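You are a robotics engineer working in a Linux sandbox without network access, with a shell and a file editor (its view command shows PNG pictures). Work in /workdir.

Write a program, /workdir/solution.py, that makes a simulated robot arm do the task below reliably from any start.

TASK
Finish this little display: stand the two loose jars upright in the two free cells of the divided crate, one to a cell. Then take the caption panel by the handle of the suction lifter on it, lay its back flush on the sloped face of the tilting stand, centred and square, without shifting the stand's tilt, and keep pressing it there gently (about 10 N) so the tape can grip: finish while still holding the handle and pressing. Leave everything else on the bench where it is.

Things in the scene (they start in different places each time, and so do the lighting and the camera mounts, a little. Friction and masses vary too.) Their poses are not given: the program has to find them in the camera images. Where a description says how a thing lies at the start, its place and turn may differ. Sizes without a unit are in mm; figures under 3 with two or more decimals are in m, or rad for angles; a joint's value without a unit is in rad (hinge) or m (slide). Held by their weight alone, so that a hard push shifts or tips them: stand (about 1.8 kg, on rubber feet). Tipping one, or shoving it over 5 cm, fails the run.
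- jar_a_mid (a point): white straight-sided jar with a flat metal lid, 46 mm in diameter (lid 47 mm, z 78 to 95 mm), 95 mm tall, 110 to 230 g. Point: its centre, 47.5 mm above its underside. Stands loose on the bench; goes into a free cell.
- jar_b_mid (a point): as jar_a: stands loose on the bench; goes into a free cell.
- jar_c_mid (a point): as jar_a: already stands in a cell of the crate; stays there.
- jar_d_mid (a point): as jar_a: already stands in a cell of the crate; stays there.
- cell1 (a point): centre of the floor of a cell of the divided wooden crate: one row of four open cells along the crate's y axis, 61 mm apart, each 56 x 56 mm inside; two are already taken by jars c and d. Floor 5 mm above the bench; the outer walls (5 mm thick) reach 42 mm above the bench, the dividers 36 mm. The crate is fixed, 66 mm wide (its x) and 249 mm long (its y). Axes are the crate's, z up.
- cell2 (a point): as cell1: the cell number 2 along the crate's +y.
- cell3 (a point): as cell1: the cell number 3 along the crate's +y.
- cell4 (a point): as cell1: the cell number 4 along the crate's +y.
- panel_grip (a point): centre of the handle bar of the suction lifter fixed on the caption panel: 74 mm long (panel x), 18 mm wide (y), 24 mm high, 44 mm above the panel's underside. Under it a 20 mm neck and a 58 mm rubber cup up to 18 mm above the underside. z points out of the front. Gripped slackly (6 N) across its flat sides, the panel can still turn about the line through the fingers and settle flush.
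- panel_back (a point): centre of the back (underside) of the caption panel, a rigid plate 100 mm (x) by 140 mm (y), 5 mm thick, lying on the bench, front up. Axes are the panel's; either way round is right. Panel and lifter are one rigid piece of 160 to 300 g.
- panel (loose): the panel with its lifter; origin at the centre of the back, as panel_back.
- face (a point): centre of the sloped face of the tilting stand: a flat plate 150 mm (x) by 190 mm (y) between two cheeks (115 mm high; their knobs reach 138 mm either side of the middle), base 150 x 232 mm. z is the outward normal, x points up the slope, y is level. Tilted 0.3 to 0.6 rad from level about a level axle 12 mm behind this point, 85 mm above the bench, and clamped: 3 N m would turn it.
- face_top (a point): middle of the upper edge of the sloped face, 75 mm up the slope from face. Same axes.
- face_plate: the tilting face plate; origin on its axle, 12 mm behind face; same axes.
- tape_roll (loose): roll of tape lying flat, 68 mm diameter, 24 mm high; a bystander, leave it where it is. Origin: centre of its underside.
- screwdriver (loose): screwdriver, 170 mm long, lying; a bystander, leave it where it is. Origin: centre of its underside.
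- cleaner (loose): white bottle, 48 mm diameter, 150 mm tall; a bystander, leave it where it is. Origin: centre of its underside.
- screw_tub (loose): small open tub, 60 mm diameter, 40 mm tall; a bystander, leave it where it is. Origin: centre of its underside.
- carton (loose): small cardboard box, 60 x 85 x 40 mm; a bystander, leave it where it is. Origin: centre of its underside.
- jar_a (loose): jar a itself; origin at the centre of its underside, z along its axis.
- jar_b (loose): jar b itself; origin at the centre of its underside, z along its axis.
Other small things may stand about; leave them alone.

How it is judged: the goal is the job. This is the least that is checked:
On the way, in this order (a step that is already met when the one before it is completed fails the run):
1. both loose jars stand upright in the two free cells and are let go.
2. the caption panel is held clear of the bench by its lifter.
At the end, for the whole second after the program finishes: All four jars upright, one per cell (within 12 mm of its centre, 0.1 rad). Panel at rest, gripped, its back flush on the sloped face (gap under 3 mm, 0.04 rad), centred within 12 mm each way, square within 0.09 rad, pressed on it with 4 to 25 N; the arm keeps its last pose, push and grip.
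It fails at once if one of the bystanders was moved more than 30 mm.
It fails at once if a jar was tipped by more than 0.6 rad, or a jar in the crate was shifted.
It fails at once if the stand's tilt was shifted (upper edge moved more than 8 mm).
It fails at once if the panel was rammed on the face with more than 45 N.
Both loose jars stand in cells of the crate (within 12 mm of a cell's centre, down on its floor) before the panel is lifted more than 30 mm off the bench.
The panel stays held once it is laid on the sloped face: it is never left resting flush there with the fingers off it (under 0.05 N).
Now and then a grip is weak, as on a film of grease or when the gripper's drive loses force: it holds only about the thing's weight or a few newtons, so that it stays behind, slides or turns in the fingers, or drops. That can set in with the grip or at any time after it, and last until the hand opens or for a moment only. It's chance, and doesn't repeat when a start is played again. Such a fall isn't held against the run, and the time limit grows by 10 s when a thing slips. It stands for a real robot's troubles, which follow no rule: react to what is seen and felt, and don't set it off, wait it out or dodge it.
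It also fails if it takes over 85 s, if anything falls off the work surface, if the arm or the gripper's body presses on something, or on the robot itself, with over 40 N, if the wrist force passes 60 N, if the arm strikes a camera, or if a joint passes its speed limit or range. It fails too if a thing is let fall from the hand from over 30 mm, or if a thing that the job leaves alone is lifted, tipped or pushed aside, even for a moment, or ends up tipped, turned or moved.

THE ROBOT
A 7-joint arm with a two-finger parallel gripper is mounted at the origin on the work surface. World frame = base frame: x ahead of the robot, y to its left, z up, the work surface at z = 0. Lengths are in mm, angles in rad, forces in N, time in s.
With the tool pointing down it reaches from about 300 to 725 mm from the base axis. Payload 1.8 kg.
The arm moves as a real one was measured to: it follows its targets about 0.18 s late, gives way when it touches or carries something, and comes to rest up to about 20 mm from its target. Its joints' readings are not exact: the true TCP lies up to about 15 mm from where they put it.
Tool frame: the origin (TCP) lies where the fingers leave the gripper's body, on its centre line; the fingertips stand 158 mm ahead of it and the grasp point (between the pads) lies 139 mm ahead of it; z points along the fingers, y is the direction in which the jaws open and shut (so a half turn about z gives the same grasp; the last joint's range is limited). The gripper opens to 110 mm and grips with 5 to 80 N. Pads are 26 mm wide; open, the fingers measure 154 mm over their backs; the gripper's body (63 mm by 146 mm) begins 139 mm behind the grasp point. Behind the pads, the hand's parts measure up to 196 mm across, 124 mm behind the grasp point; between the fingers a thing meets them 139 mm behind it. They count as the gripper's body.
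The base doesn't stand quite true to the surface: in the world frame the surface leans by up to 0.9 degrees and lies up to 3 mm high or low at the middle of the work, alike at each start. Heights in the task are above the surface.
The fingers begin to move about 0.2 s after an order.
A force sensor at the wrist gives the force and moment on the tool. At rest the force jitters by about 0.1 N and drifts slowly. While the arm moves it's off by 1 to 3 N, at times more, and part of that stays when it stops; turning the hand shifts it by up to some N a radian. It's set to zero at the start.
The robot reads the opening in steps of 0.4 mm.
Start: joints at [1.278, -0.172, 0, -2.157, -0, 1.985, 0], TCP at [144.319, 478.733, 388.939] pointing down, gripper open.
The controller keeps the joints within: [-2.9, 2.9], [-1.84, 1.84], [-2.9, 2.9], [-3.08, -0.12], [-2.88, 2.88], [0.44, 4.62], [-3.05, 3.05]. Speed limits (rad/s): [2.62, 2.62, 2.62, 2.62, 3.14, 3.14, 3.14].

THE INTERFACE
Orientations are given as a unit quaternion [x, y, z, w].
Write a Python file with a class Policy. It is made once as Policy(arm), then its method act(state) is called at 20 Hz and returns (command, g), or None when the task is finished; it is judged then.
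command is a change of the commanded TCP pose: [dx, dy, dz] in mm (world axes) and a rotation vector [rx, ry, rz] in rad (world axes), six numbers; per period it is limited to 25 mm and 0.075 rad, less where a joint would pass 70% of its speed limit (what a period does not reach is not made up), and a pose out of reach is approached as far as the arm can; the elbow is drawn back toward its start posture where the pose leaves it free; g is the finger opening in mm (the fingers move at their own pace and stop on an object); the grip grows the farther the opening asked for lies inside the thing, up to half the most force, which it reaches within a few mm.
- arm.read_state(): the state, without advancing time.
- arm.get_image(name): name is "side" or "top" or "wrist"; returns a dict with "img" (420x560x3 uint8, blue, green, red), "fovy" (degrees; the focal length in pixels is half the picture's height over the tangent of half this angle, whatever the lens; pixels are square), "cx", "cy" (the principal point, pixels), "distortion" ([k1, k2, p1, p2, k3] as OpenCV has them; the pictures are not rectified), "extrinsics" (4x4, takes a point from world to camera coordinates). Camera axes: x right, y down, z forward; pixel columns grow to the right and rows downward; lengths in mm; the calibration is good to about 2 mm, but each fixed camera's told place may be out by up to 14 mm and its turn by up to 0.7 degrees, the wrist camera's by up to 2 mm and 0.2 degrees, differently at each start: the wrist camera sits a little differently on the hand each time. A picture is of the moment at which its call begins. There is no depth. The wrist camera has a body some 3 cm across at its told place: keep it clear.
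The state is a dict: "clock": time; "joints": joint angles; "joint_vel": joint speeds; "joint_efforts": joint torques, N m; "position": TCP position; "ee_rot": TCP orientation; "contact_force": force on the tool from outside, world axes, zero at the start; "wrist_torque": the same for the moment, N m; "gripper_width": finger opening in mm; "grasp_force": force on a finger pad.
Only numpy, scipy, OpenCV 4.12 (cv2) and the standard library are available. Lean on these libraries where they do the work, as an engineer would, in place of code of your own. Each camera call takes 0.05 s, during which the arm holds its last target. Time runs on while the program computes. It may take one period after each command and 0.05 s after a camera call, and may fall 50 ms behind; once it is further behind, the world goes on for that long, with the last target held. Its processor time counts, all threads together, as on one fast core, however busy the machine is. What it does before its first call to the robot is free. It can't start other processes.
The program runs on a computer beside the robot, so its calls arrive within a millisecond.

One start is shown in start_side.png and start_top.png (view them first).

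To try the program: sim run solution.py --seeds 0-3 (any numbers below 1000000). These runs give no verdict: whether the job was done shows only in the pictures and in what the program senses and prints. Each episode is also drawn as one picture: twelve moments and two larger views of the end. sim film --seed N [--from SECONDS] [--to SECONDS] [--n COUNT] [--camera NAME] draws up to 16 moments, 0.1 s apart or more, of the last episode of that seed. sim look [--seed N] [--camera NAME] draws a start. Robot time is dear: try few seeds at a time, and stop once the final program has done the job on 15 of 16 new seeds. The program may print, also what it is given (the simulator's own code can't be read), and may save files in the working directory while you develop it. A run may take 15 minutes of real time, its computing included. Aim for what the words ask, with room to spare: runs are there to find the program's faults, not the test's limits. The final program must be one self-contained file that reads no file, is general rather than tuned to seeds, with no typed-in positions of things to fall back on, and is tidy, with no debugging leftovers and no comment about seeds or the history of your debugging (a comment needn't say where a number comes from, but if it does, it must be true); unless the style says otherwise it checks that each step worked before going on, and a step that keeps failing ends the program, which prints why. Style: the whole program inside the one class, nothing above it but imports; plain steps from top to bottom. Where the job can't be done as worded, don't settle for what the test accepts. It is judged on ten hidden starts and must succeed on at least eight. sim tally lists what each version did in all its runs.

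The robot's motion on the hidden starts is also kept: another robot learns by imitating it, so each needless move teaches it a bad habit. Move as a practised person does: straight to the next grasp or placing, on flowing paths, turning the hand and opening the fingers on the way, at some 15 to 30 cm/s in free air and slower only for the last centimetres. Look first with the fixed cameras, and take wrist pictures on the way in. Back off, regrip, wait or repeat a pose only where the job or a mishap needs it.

View /workdir/start_side.png

View /workdir/start_top.png

```bash
cd /workdir; ls -la; sim --help; sim run --help; sim look --help; sim film --help; nproc; python3 -c "import cv2,scipy,numpy;print(cv2.__version__,scipy.__version__,numpy.__version__)"
```

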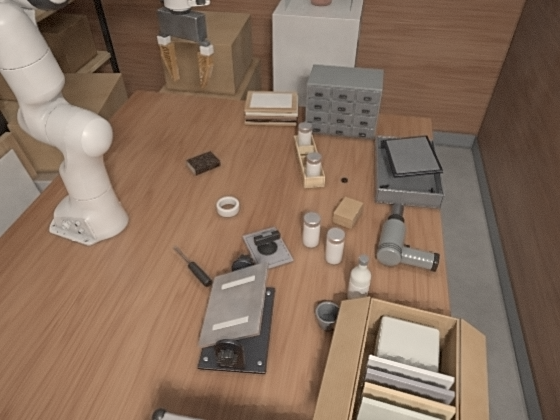

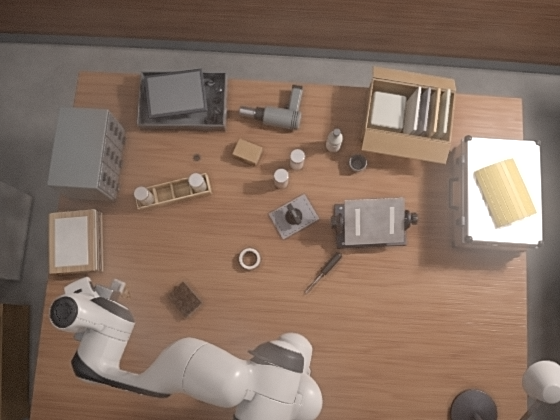

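```text
total 632
drwxr-xr-x  3 agent agent   4096 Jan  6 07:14 .
drwxr-xr-x 23 root  root    4096 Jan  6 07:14 ..
drwxr-xr-x  2 agent agent   4096 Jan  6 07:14 pics
-rw-r--r--  1 agent agent 324341 Jan  1  1970 start_side.png
-rw-r--r--  1 agent agent 306768 Jan  1  1970 start_top.png
usage: sim [-h] {run,look,film,tally} ...

positional arguments:
  {run,look,film,tally}

options:
  -h, --help            show this help message and exit
usage: sim run [-h] [--seeds SEEDS] [--film] program

positional arguments:
  program

options:
  -h, --help     show this help message and exit
  --seeds SEEDS
  --film
usage: sim look [-h] [--seed SEED] [--camera CAMERA]

options:
  -h, --help       show this help message and exit
  --seed SEED
  --camera CAMERA
usage: sim film [-h] [--seed SEED] [--from START] [--to STOP] [--n N]
                [--camera CAMERA]

options:
  -h, --help       show this help message and exit
  --seed SEED
  --from START
  --to STOP
  --n N
  --camera CAMERA
4
4.12.0 1.16.1 2.3.5
```

```bash
cd /workdir; mkdir -p data; cat > probe.py <<'E'
import numpy as np, cv2, pickle, time, os
class Policy:
    def __init__(s, arm):
        s.arm=arm
    def act(s, st):
        d={n:s.arm.get_image(n) for n in ("side","top","wrist")}
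        d['st']=st
        k=len([f for f in os.listdir('/workdir/data') if f.startswith('s')])
        pickle.dump(d,open('/workdir/data/s%d_%d.pkl'%(k,os.getpid()),'wb'))
        np.set_printoptions(precision=3,suppress=True)
        if k<2:
          print(st)
          for n in ("side","top","wrist"):
            print(n,{a:b for a,b in d[n].items() if a!='img'}); print(np.linalg.inv(d[n]['extrinsics']))
        return None
E
sim run probe.py --seeds 0-1; ls data pics; sim look --seed 2; sim tally
```

```text
seed 0: ran (1.45 s)
  peaks (forces smoothed over 0.04 s; joint_speed as a share of its limit): {'wrist_N': 0.05, 'joint_speed': 0.0}
  printed:
    {'clock': 0.0, 'joints': array([ 1.278, -0.162, -0.   , -2.156,  0.   ,  1.985,  0.   ]), 'joint_vel': array([-0.002, -0.001, -0.002, -0.001,  0.001,  0.003,  0.   ]), 'joint_efforts': array([  0.211, -28.426,   0.077,  25.958,   0.766,   2.85 ,  -0.032]), 'position': array([144.519, 479.367, 384.42 ]), 'ee_rot': array([ 0.803,  0.596, -0.003,  0.003]), 'contact_force': array([0., 0., 0.]), 'wrist_torque': array([-0.004, -0.003, -0.007]), 'grasp_force': 0.0, 'gripper_width': 110.376}
    side {'fovy': 51.29047534219725, 'cx': 279.2177367397708, 'cy': 215.20626356318903, 'distortion': array([0.013, 0.   , 0.   , 0.   , 0.   ]), 'extrinsics': array([[   0.984,    0.18 ,   -0.012, -508.618],
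           [   0.114,   -0.676,   -0.728,   27.538],
           [  -0.139,    0.715,   -0.685, 1279.653],
           [   0.   ,    0.   ,    0.   ,    1.   ]])}
    [[   0.984    0.114   -0.139  674.812]
     [   0.18    -0.676    0.715 -804.753]
     [  -0.012   -0.728   -0.685  891.047]
     [   0.       0.       0.       1.   ]]
    top {'fovy': 40.9326189313902, 'cx': 278.7167048704559, 'cy': 201.64770086959783, 'distortion': array([-0.082,  0.   ,  0.   ,  0.   ,  0.   ]), 'extrinsics': array([[   0.013,   -1.   ,    0.013,   11.448],
           [  -0.978,   -0.015,   -0.207,  527.492],
           [   0.208,   -0.01 ,   -0.978, 1807.997],
           [   0.   ,    0.   ,    0.   ,    1.   ]])}
    [[   0.013   -0.978    0.208  140.375]
     [  -1.      -0.015   -0.01    38.057]
     [   0.013   -0.207   -0.978 1877.786]
     [   0.       0.       0.       1.   ]]
    wrist {'fovy': 61.960126297482674, 'cx': 283.3741834961273, 'cy': 205.5897422723251, 'distortion': array([0.007, 0.   , 0.   , 0.   , 0.   ]), 'extrinsics': array([[  0.957,  -0.289,   0.001, -24.236],
           [ -0.28 ,  -0.927,   0.248, 451.705],
           [ -0.071,  -0.237,  -0.969, 576.361],
           [  0.   ,   0.   ,   0.   ,   1.   ]])}
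    [[  0.957  -0.28   -0.071 190.725]
     [ -0.289  -0.927  -0.237 548.626]
     [  0.001   0.248  -0.969 446.598]
     [  0.      0.      0.      1.   ]]
seed 1: ran (1.45 s)
  peaks (forces smoothed over 0.04 s; joint_speed as a share of its limit): {'wrist_N': 0.05, 'joint_speed': 0.0}
  printed:
    {'clock': 0.0, 'joints': array([ 1.278, -0.162, -0.   , -2.156,  0.   ,  1.985, -0.   ]), 'joint_vel': array([-0.002, -0.   ,  0.002,  0.001,  0.001,  0.001,  0.001]), 'joint_efforts': array([  0.213, -28.409,   0.085,  25.978,   0.782,   2.857,  -0.032]), 'position': array([144.52 , 479.367, 384.418]), 'ee_rot': array([ 0.803,  0.596, -0.003,  0.003]), 'contact_force': array([0., 0., 0.]), 'wrist_torque': array([ 0.007, -0.015,  0.004]), 'grasp_force': 0.0, 'gripper_width': 110.376}
    side {'fovy': 51.29047534219725, 'cx': 279.2177367397708, 'cy': 215.20626356318903, 'distortion': array([0.013, 0.   , 0.   , 0.   , 0.   ]), 'extrinsics': array([[   0.977,    0.214,   -0.006, -496.998],
           [   0.141,   -0.661,   -0.737,   22.976],
           [  -0.162,    0.719,   -0.676, 1293.18 ],
           [   0.   ,    0.   ,    0.   ,    1.   ]])}
    [[   0.977    0.141   -0.162  691.531]
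     [   0.214   -0.661    0.719 -808.183]
     [  -0.006   -0.737   -0.676  887.961]
     [   0.       0.       0.       1.   ]]
    top {'fovy': 40.9326189313902, 'cx': 278.7167048704559, 'cy': 201.64770086959783, 'distortion': array([-0.082,  0.   ,  0.   ,  0.   ,  0.   ]), 'extrinsics': array([[  -0.071,   -0.997,    0.003,   64.696],
           [  -0.974,    0.069,   -0.214,  518.569],
           [   0.213,   -0.018,   -0.977, 1783.608],
           [   0.   ,    0.   ,    0.   ,    1.   ]])}
    [[  -0.071   -0.974    0.213  129.98 ]
     [  -0.997    0.069   -0.018   61.498]
     [   0.003   -0.214   -0.977 1853.019]
     [   0.       0.       0.       1.   ]]
    wrist {'fovy': 61.960126297482674, 'cx': 283.3741834961273, 'cy': 205.5897422723251, 'distortion': array([0.007, 0.   , 0.   , 0.   , 0.   ]), 'extrinsics': array([[  0.957,  -0.289,   0.001, -24.235],
           [ -0.28 ,  -0.927,   0.248, 451.705],
           [ -0.071,  -0.237,  -0.969, 576.359],
           [  0.   ,   0.   ,   0.   ,   1.   ]])}
    [[  0.957  -0.28   -0.071 190.724]
     [ -0.289  -0.927  -0.237 548.626]
     [  0.001   0.248  -0.969 446.596]
     [  0.      0.      0.      1.   ]]
2 run
data:
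s0_879.pkl
s1_878.pkl

pics:
picture: /workdir/pics/look_1.png
version 1, probe.py: 2 runs, on seeds 0-1; peak wrist force 0 N, highest fall 0 mm, largest shift of a thing to be left alone 0 mm
The program as it stands hasn't run.
```

```bash
cd /workdir; rm data/*; cat > probe.py <<'E'
import numpy as np, cv2, pickle, time, os
class Policy:
    def __init__(s, arm):
        s.arm=arm
    def act(s, st):
        d={n:s.arm.get_image(n) for n in ("side","top","wrist")}
        d['st']=st
        pickle.dump(d,open('/workdir/data/last.pkl','wb'))
        return None
E
for i in $(seq 0 15); do sim run probe.py --seeds $i >/dev/null; mv data/last.pkl data/start$i.pkl; done
cat > mont.py <<'E'
import pickle,cv2,numpy as np
for n in ('top','side','wrist'):
  for b in range(2):
    ims=[pickle.load(open(f'data/start{i}.pkl','rb'))[n]['img'].copy() for i in range(b*9,min(16,b*9+9))]
    while len(ims)<9: ims.append(ims[0]*0)
    cv2.imwrite(f'pics/m_{n}{b}.png',np.vstack([np.hstack(ims[r*3:r*3+3]) for r in range(3)]))
E
python3 mont.py; ls pics
```

View /workdir/pics/m_top0.png

View /workdir/pics/m_side0.png

View /workdir/pics/m_wrist0.png

```text
look_1.png
m_side0.png
m_side1.png
m_top0.png
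m_top1.png
m_wrist0.png
m_wrist1.png
```

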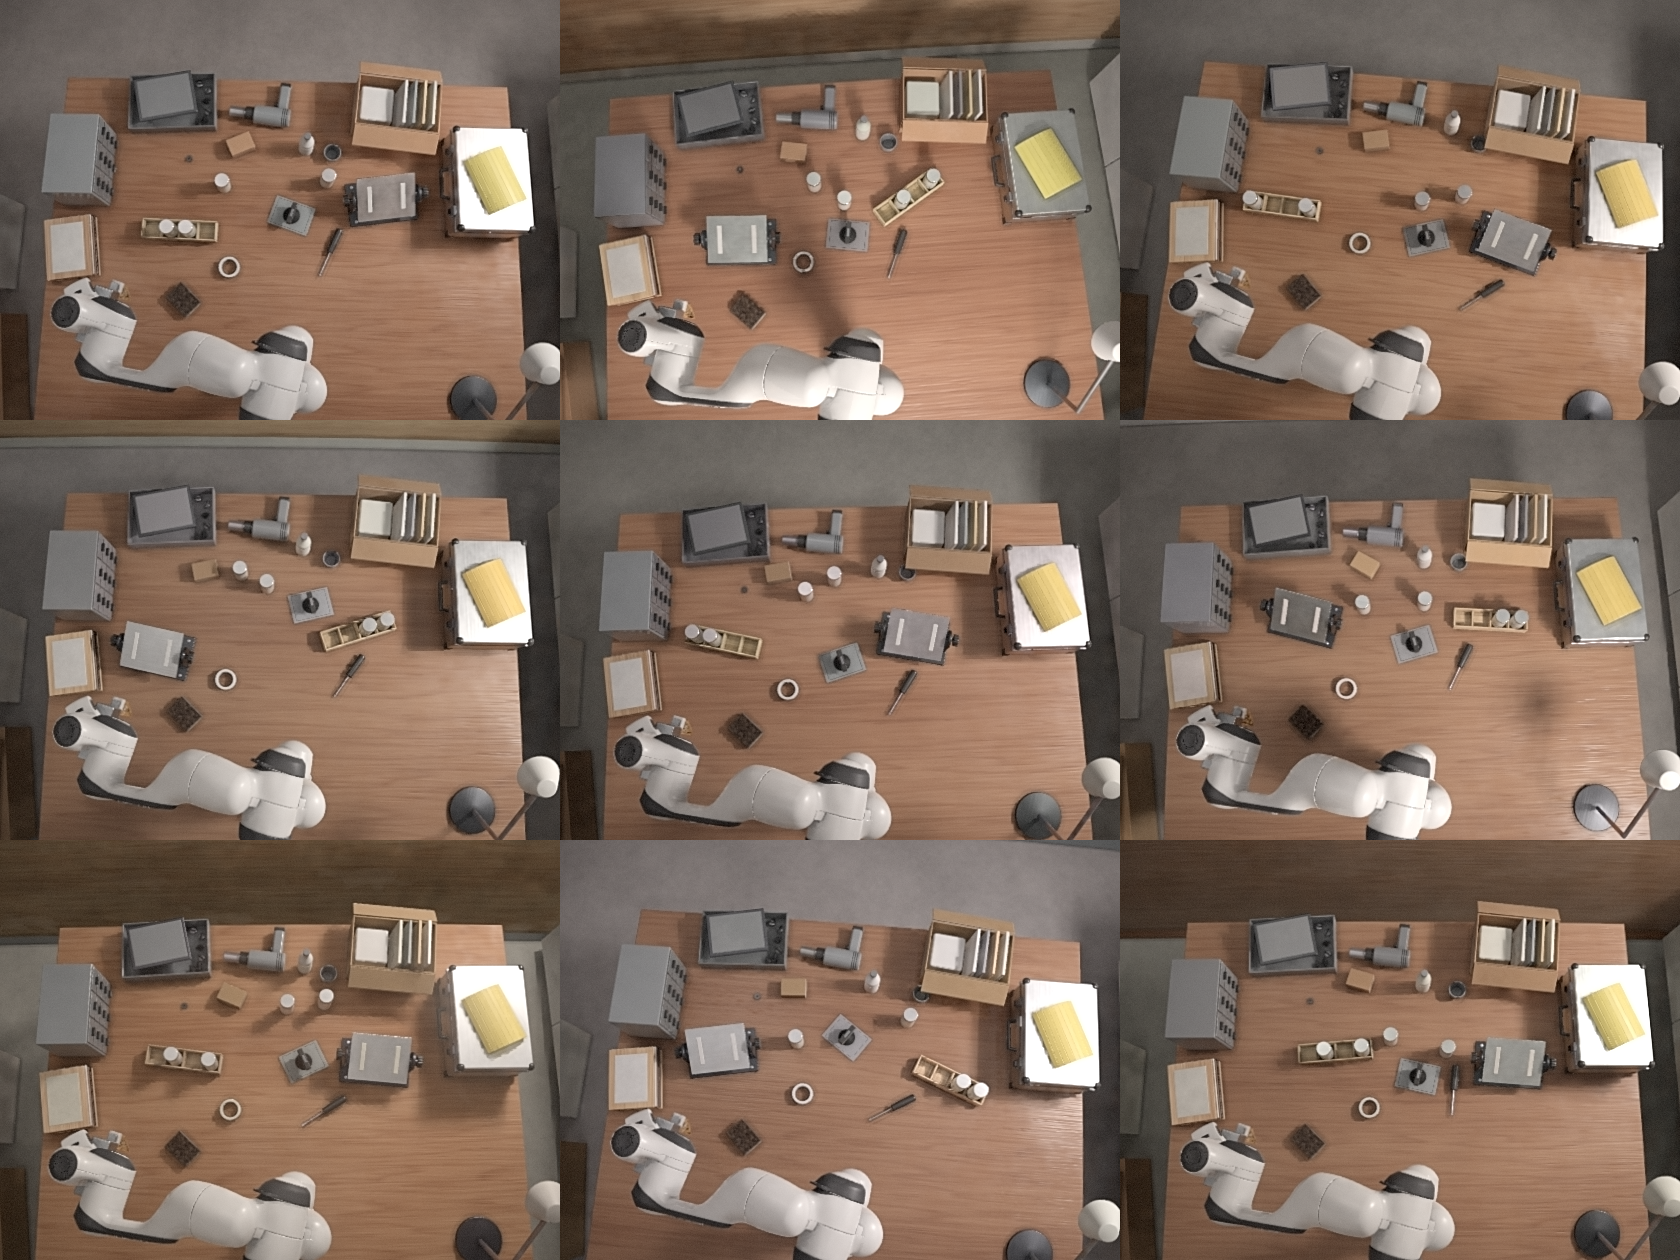

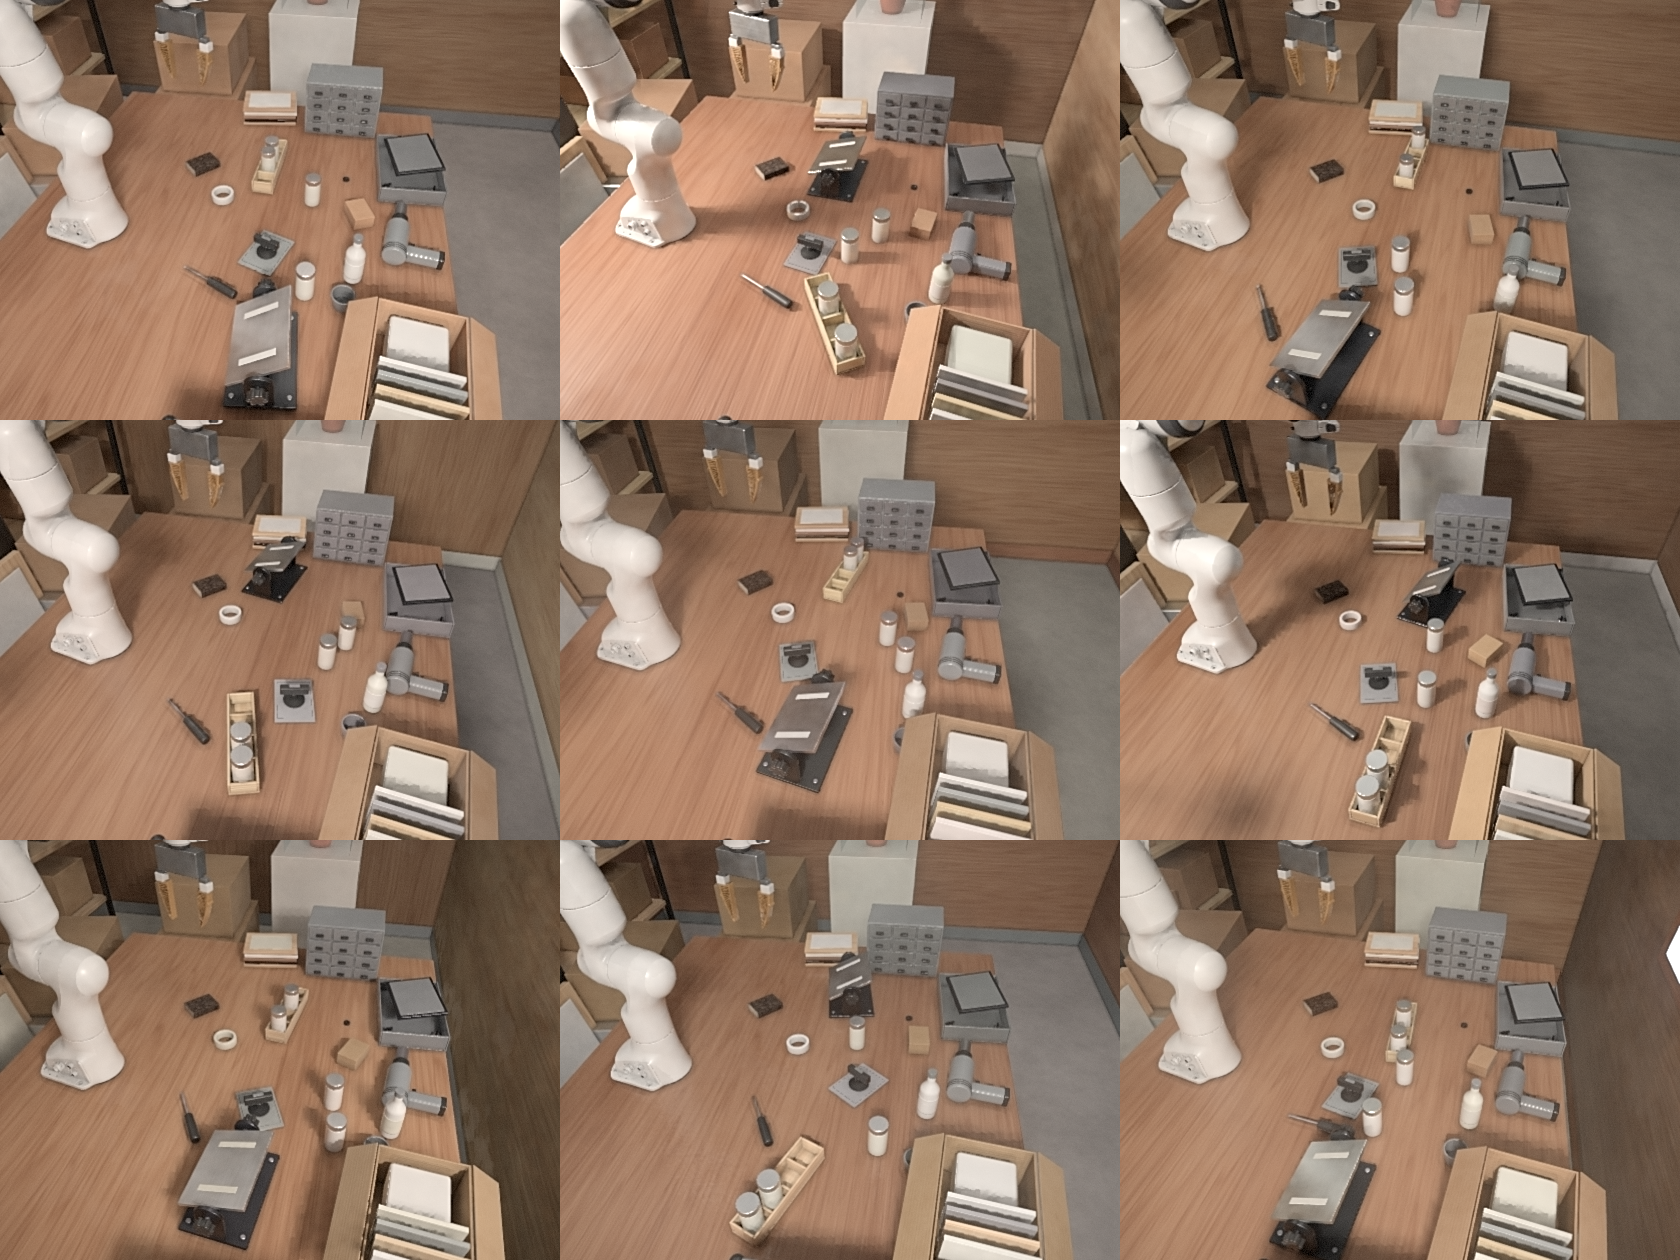

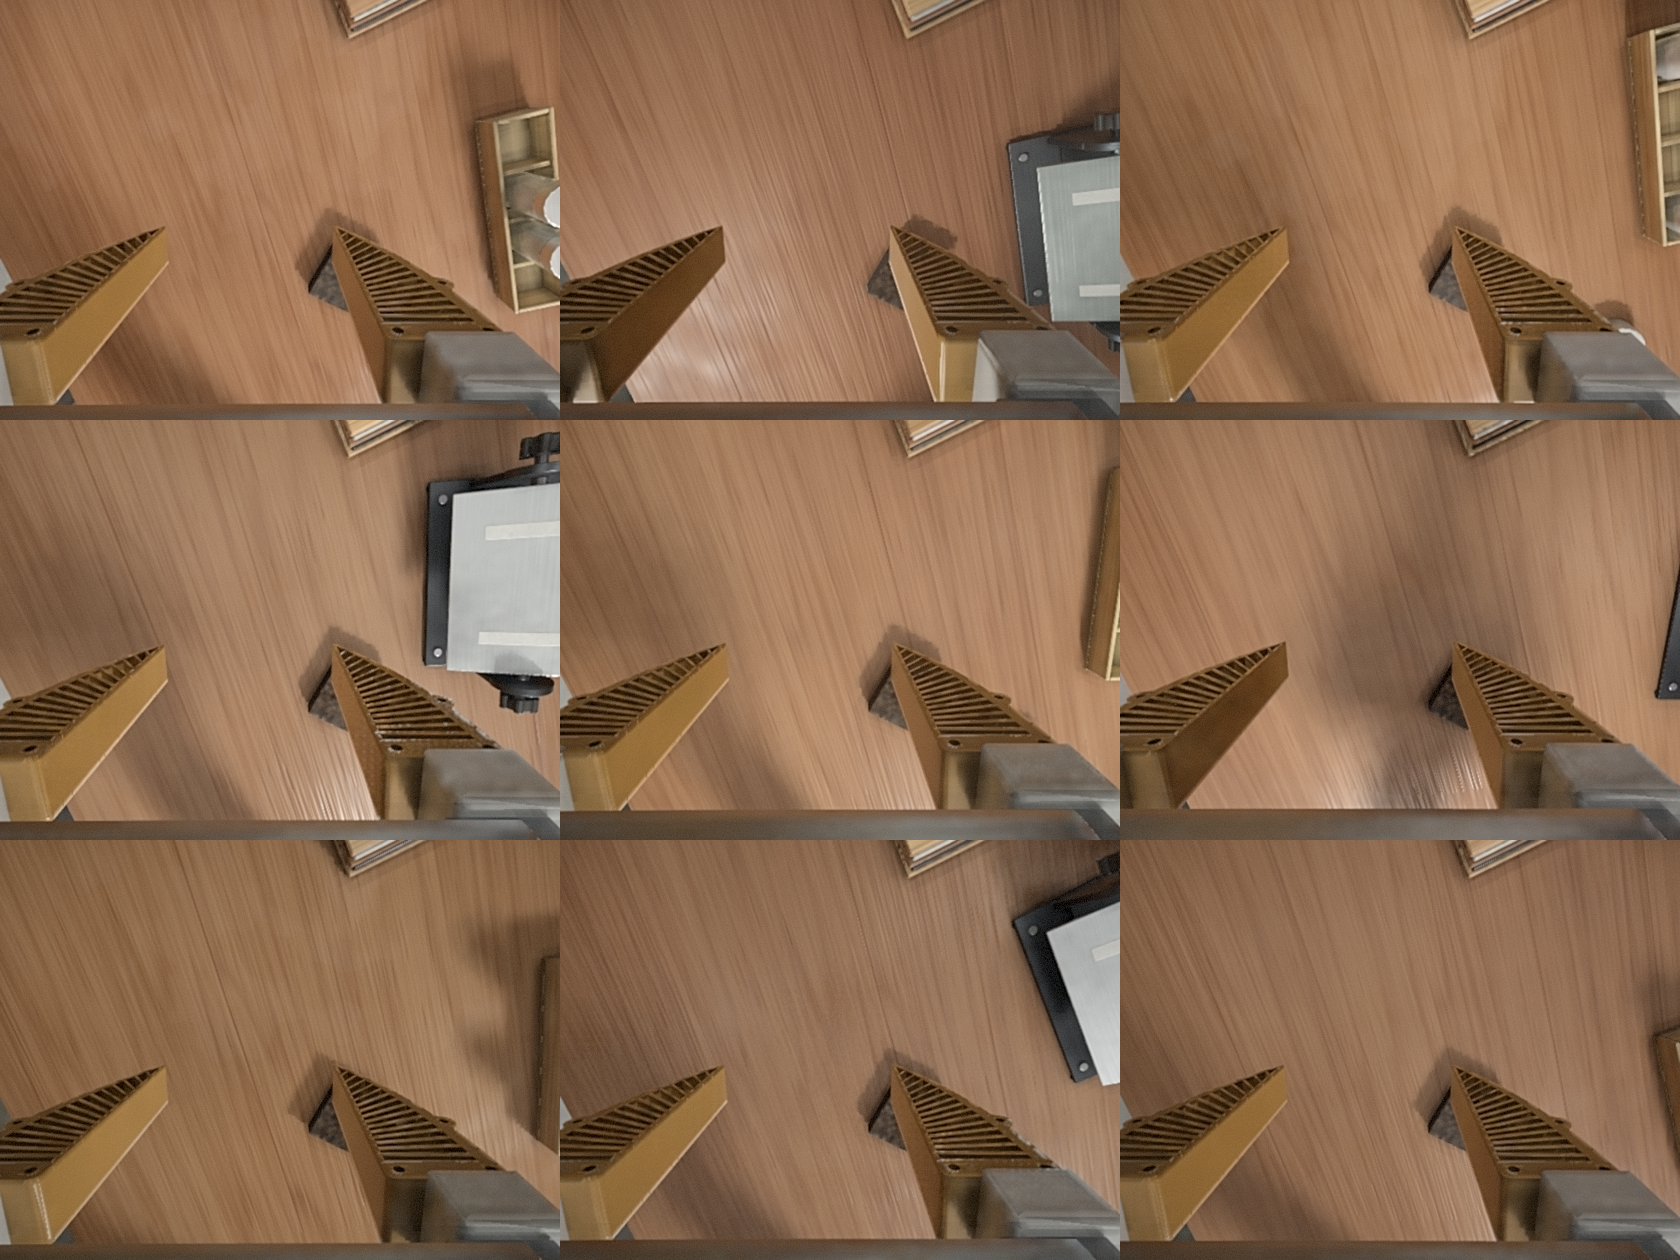

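```bash
cd /workdir; cat > mont.py <<'E'
import pickle,cv2,numpy as np
for b in range(2):
    ims=[cv2.resize(pickle.load(open(f'data/start{i}.pkl','rb'))['top']['img'][110:300,110:450],None,fx=2.6,fy=2.6,interpolation=cv2.INTER_CUBIC) for i in range(b*8,b*8+8)]
    cv2.imwrite(f'pics/z_top{b}.png',np.vstack([np.hstack(ims[r*2:r*2+2]) for r in range(4)]))
ims=[cv2.resize(pickle.load(open(f'data/start{i}.pkl','rb'))['side']['img'][100:420,170:420],None,fx=1.8,fy=1.8,interpolation=cv2.INTER_CUBIC) for i in range(8,16)]
cv2.imwrite(f'pics/z_side.png',np.vstack([np.hstack(ims[r*4:r*4+4]) for r in range(2)]))
E
python3 mont.py
```

View /workdir/pics/z_top0.png

View /workdir/pics/z_top1.png

View /workdir/pics/z_side.png

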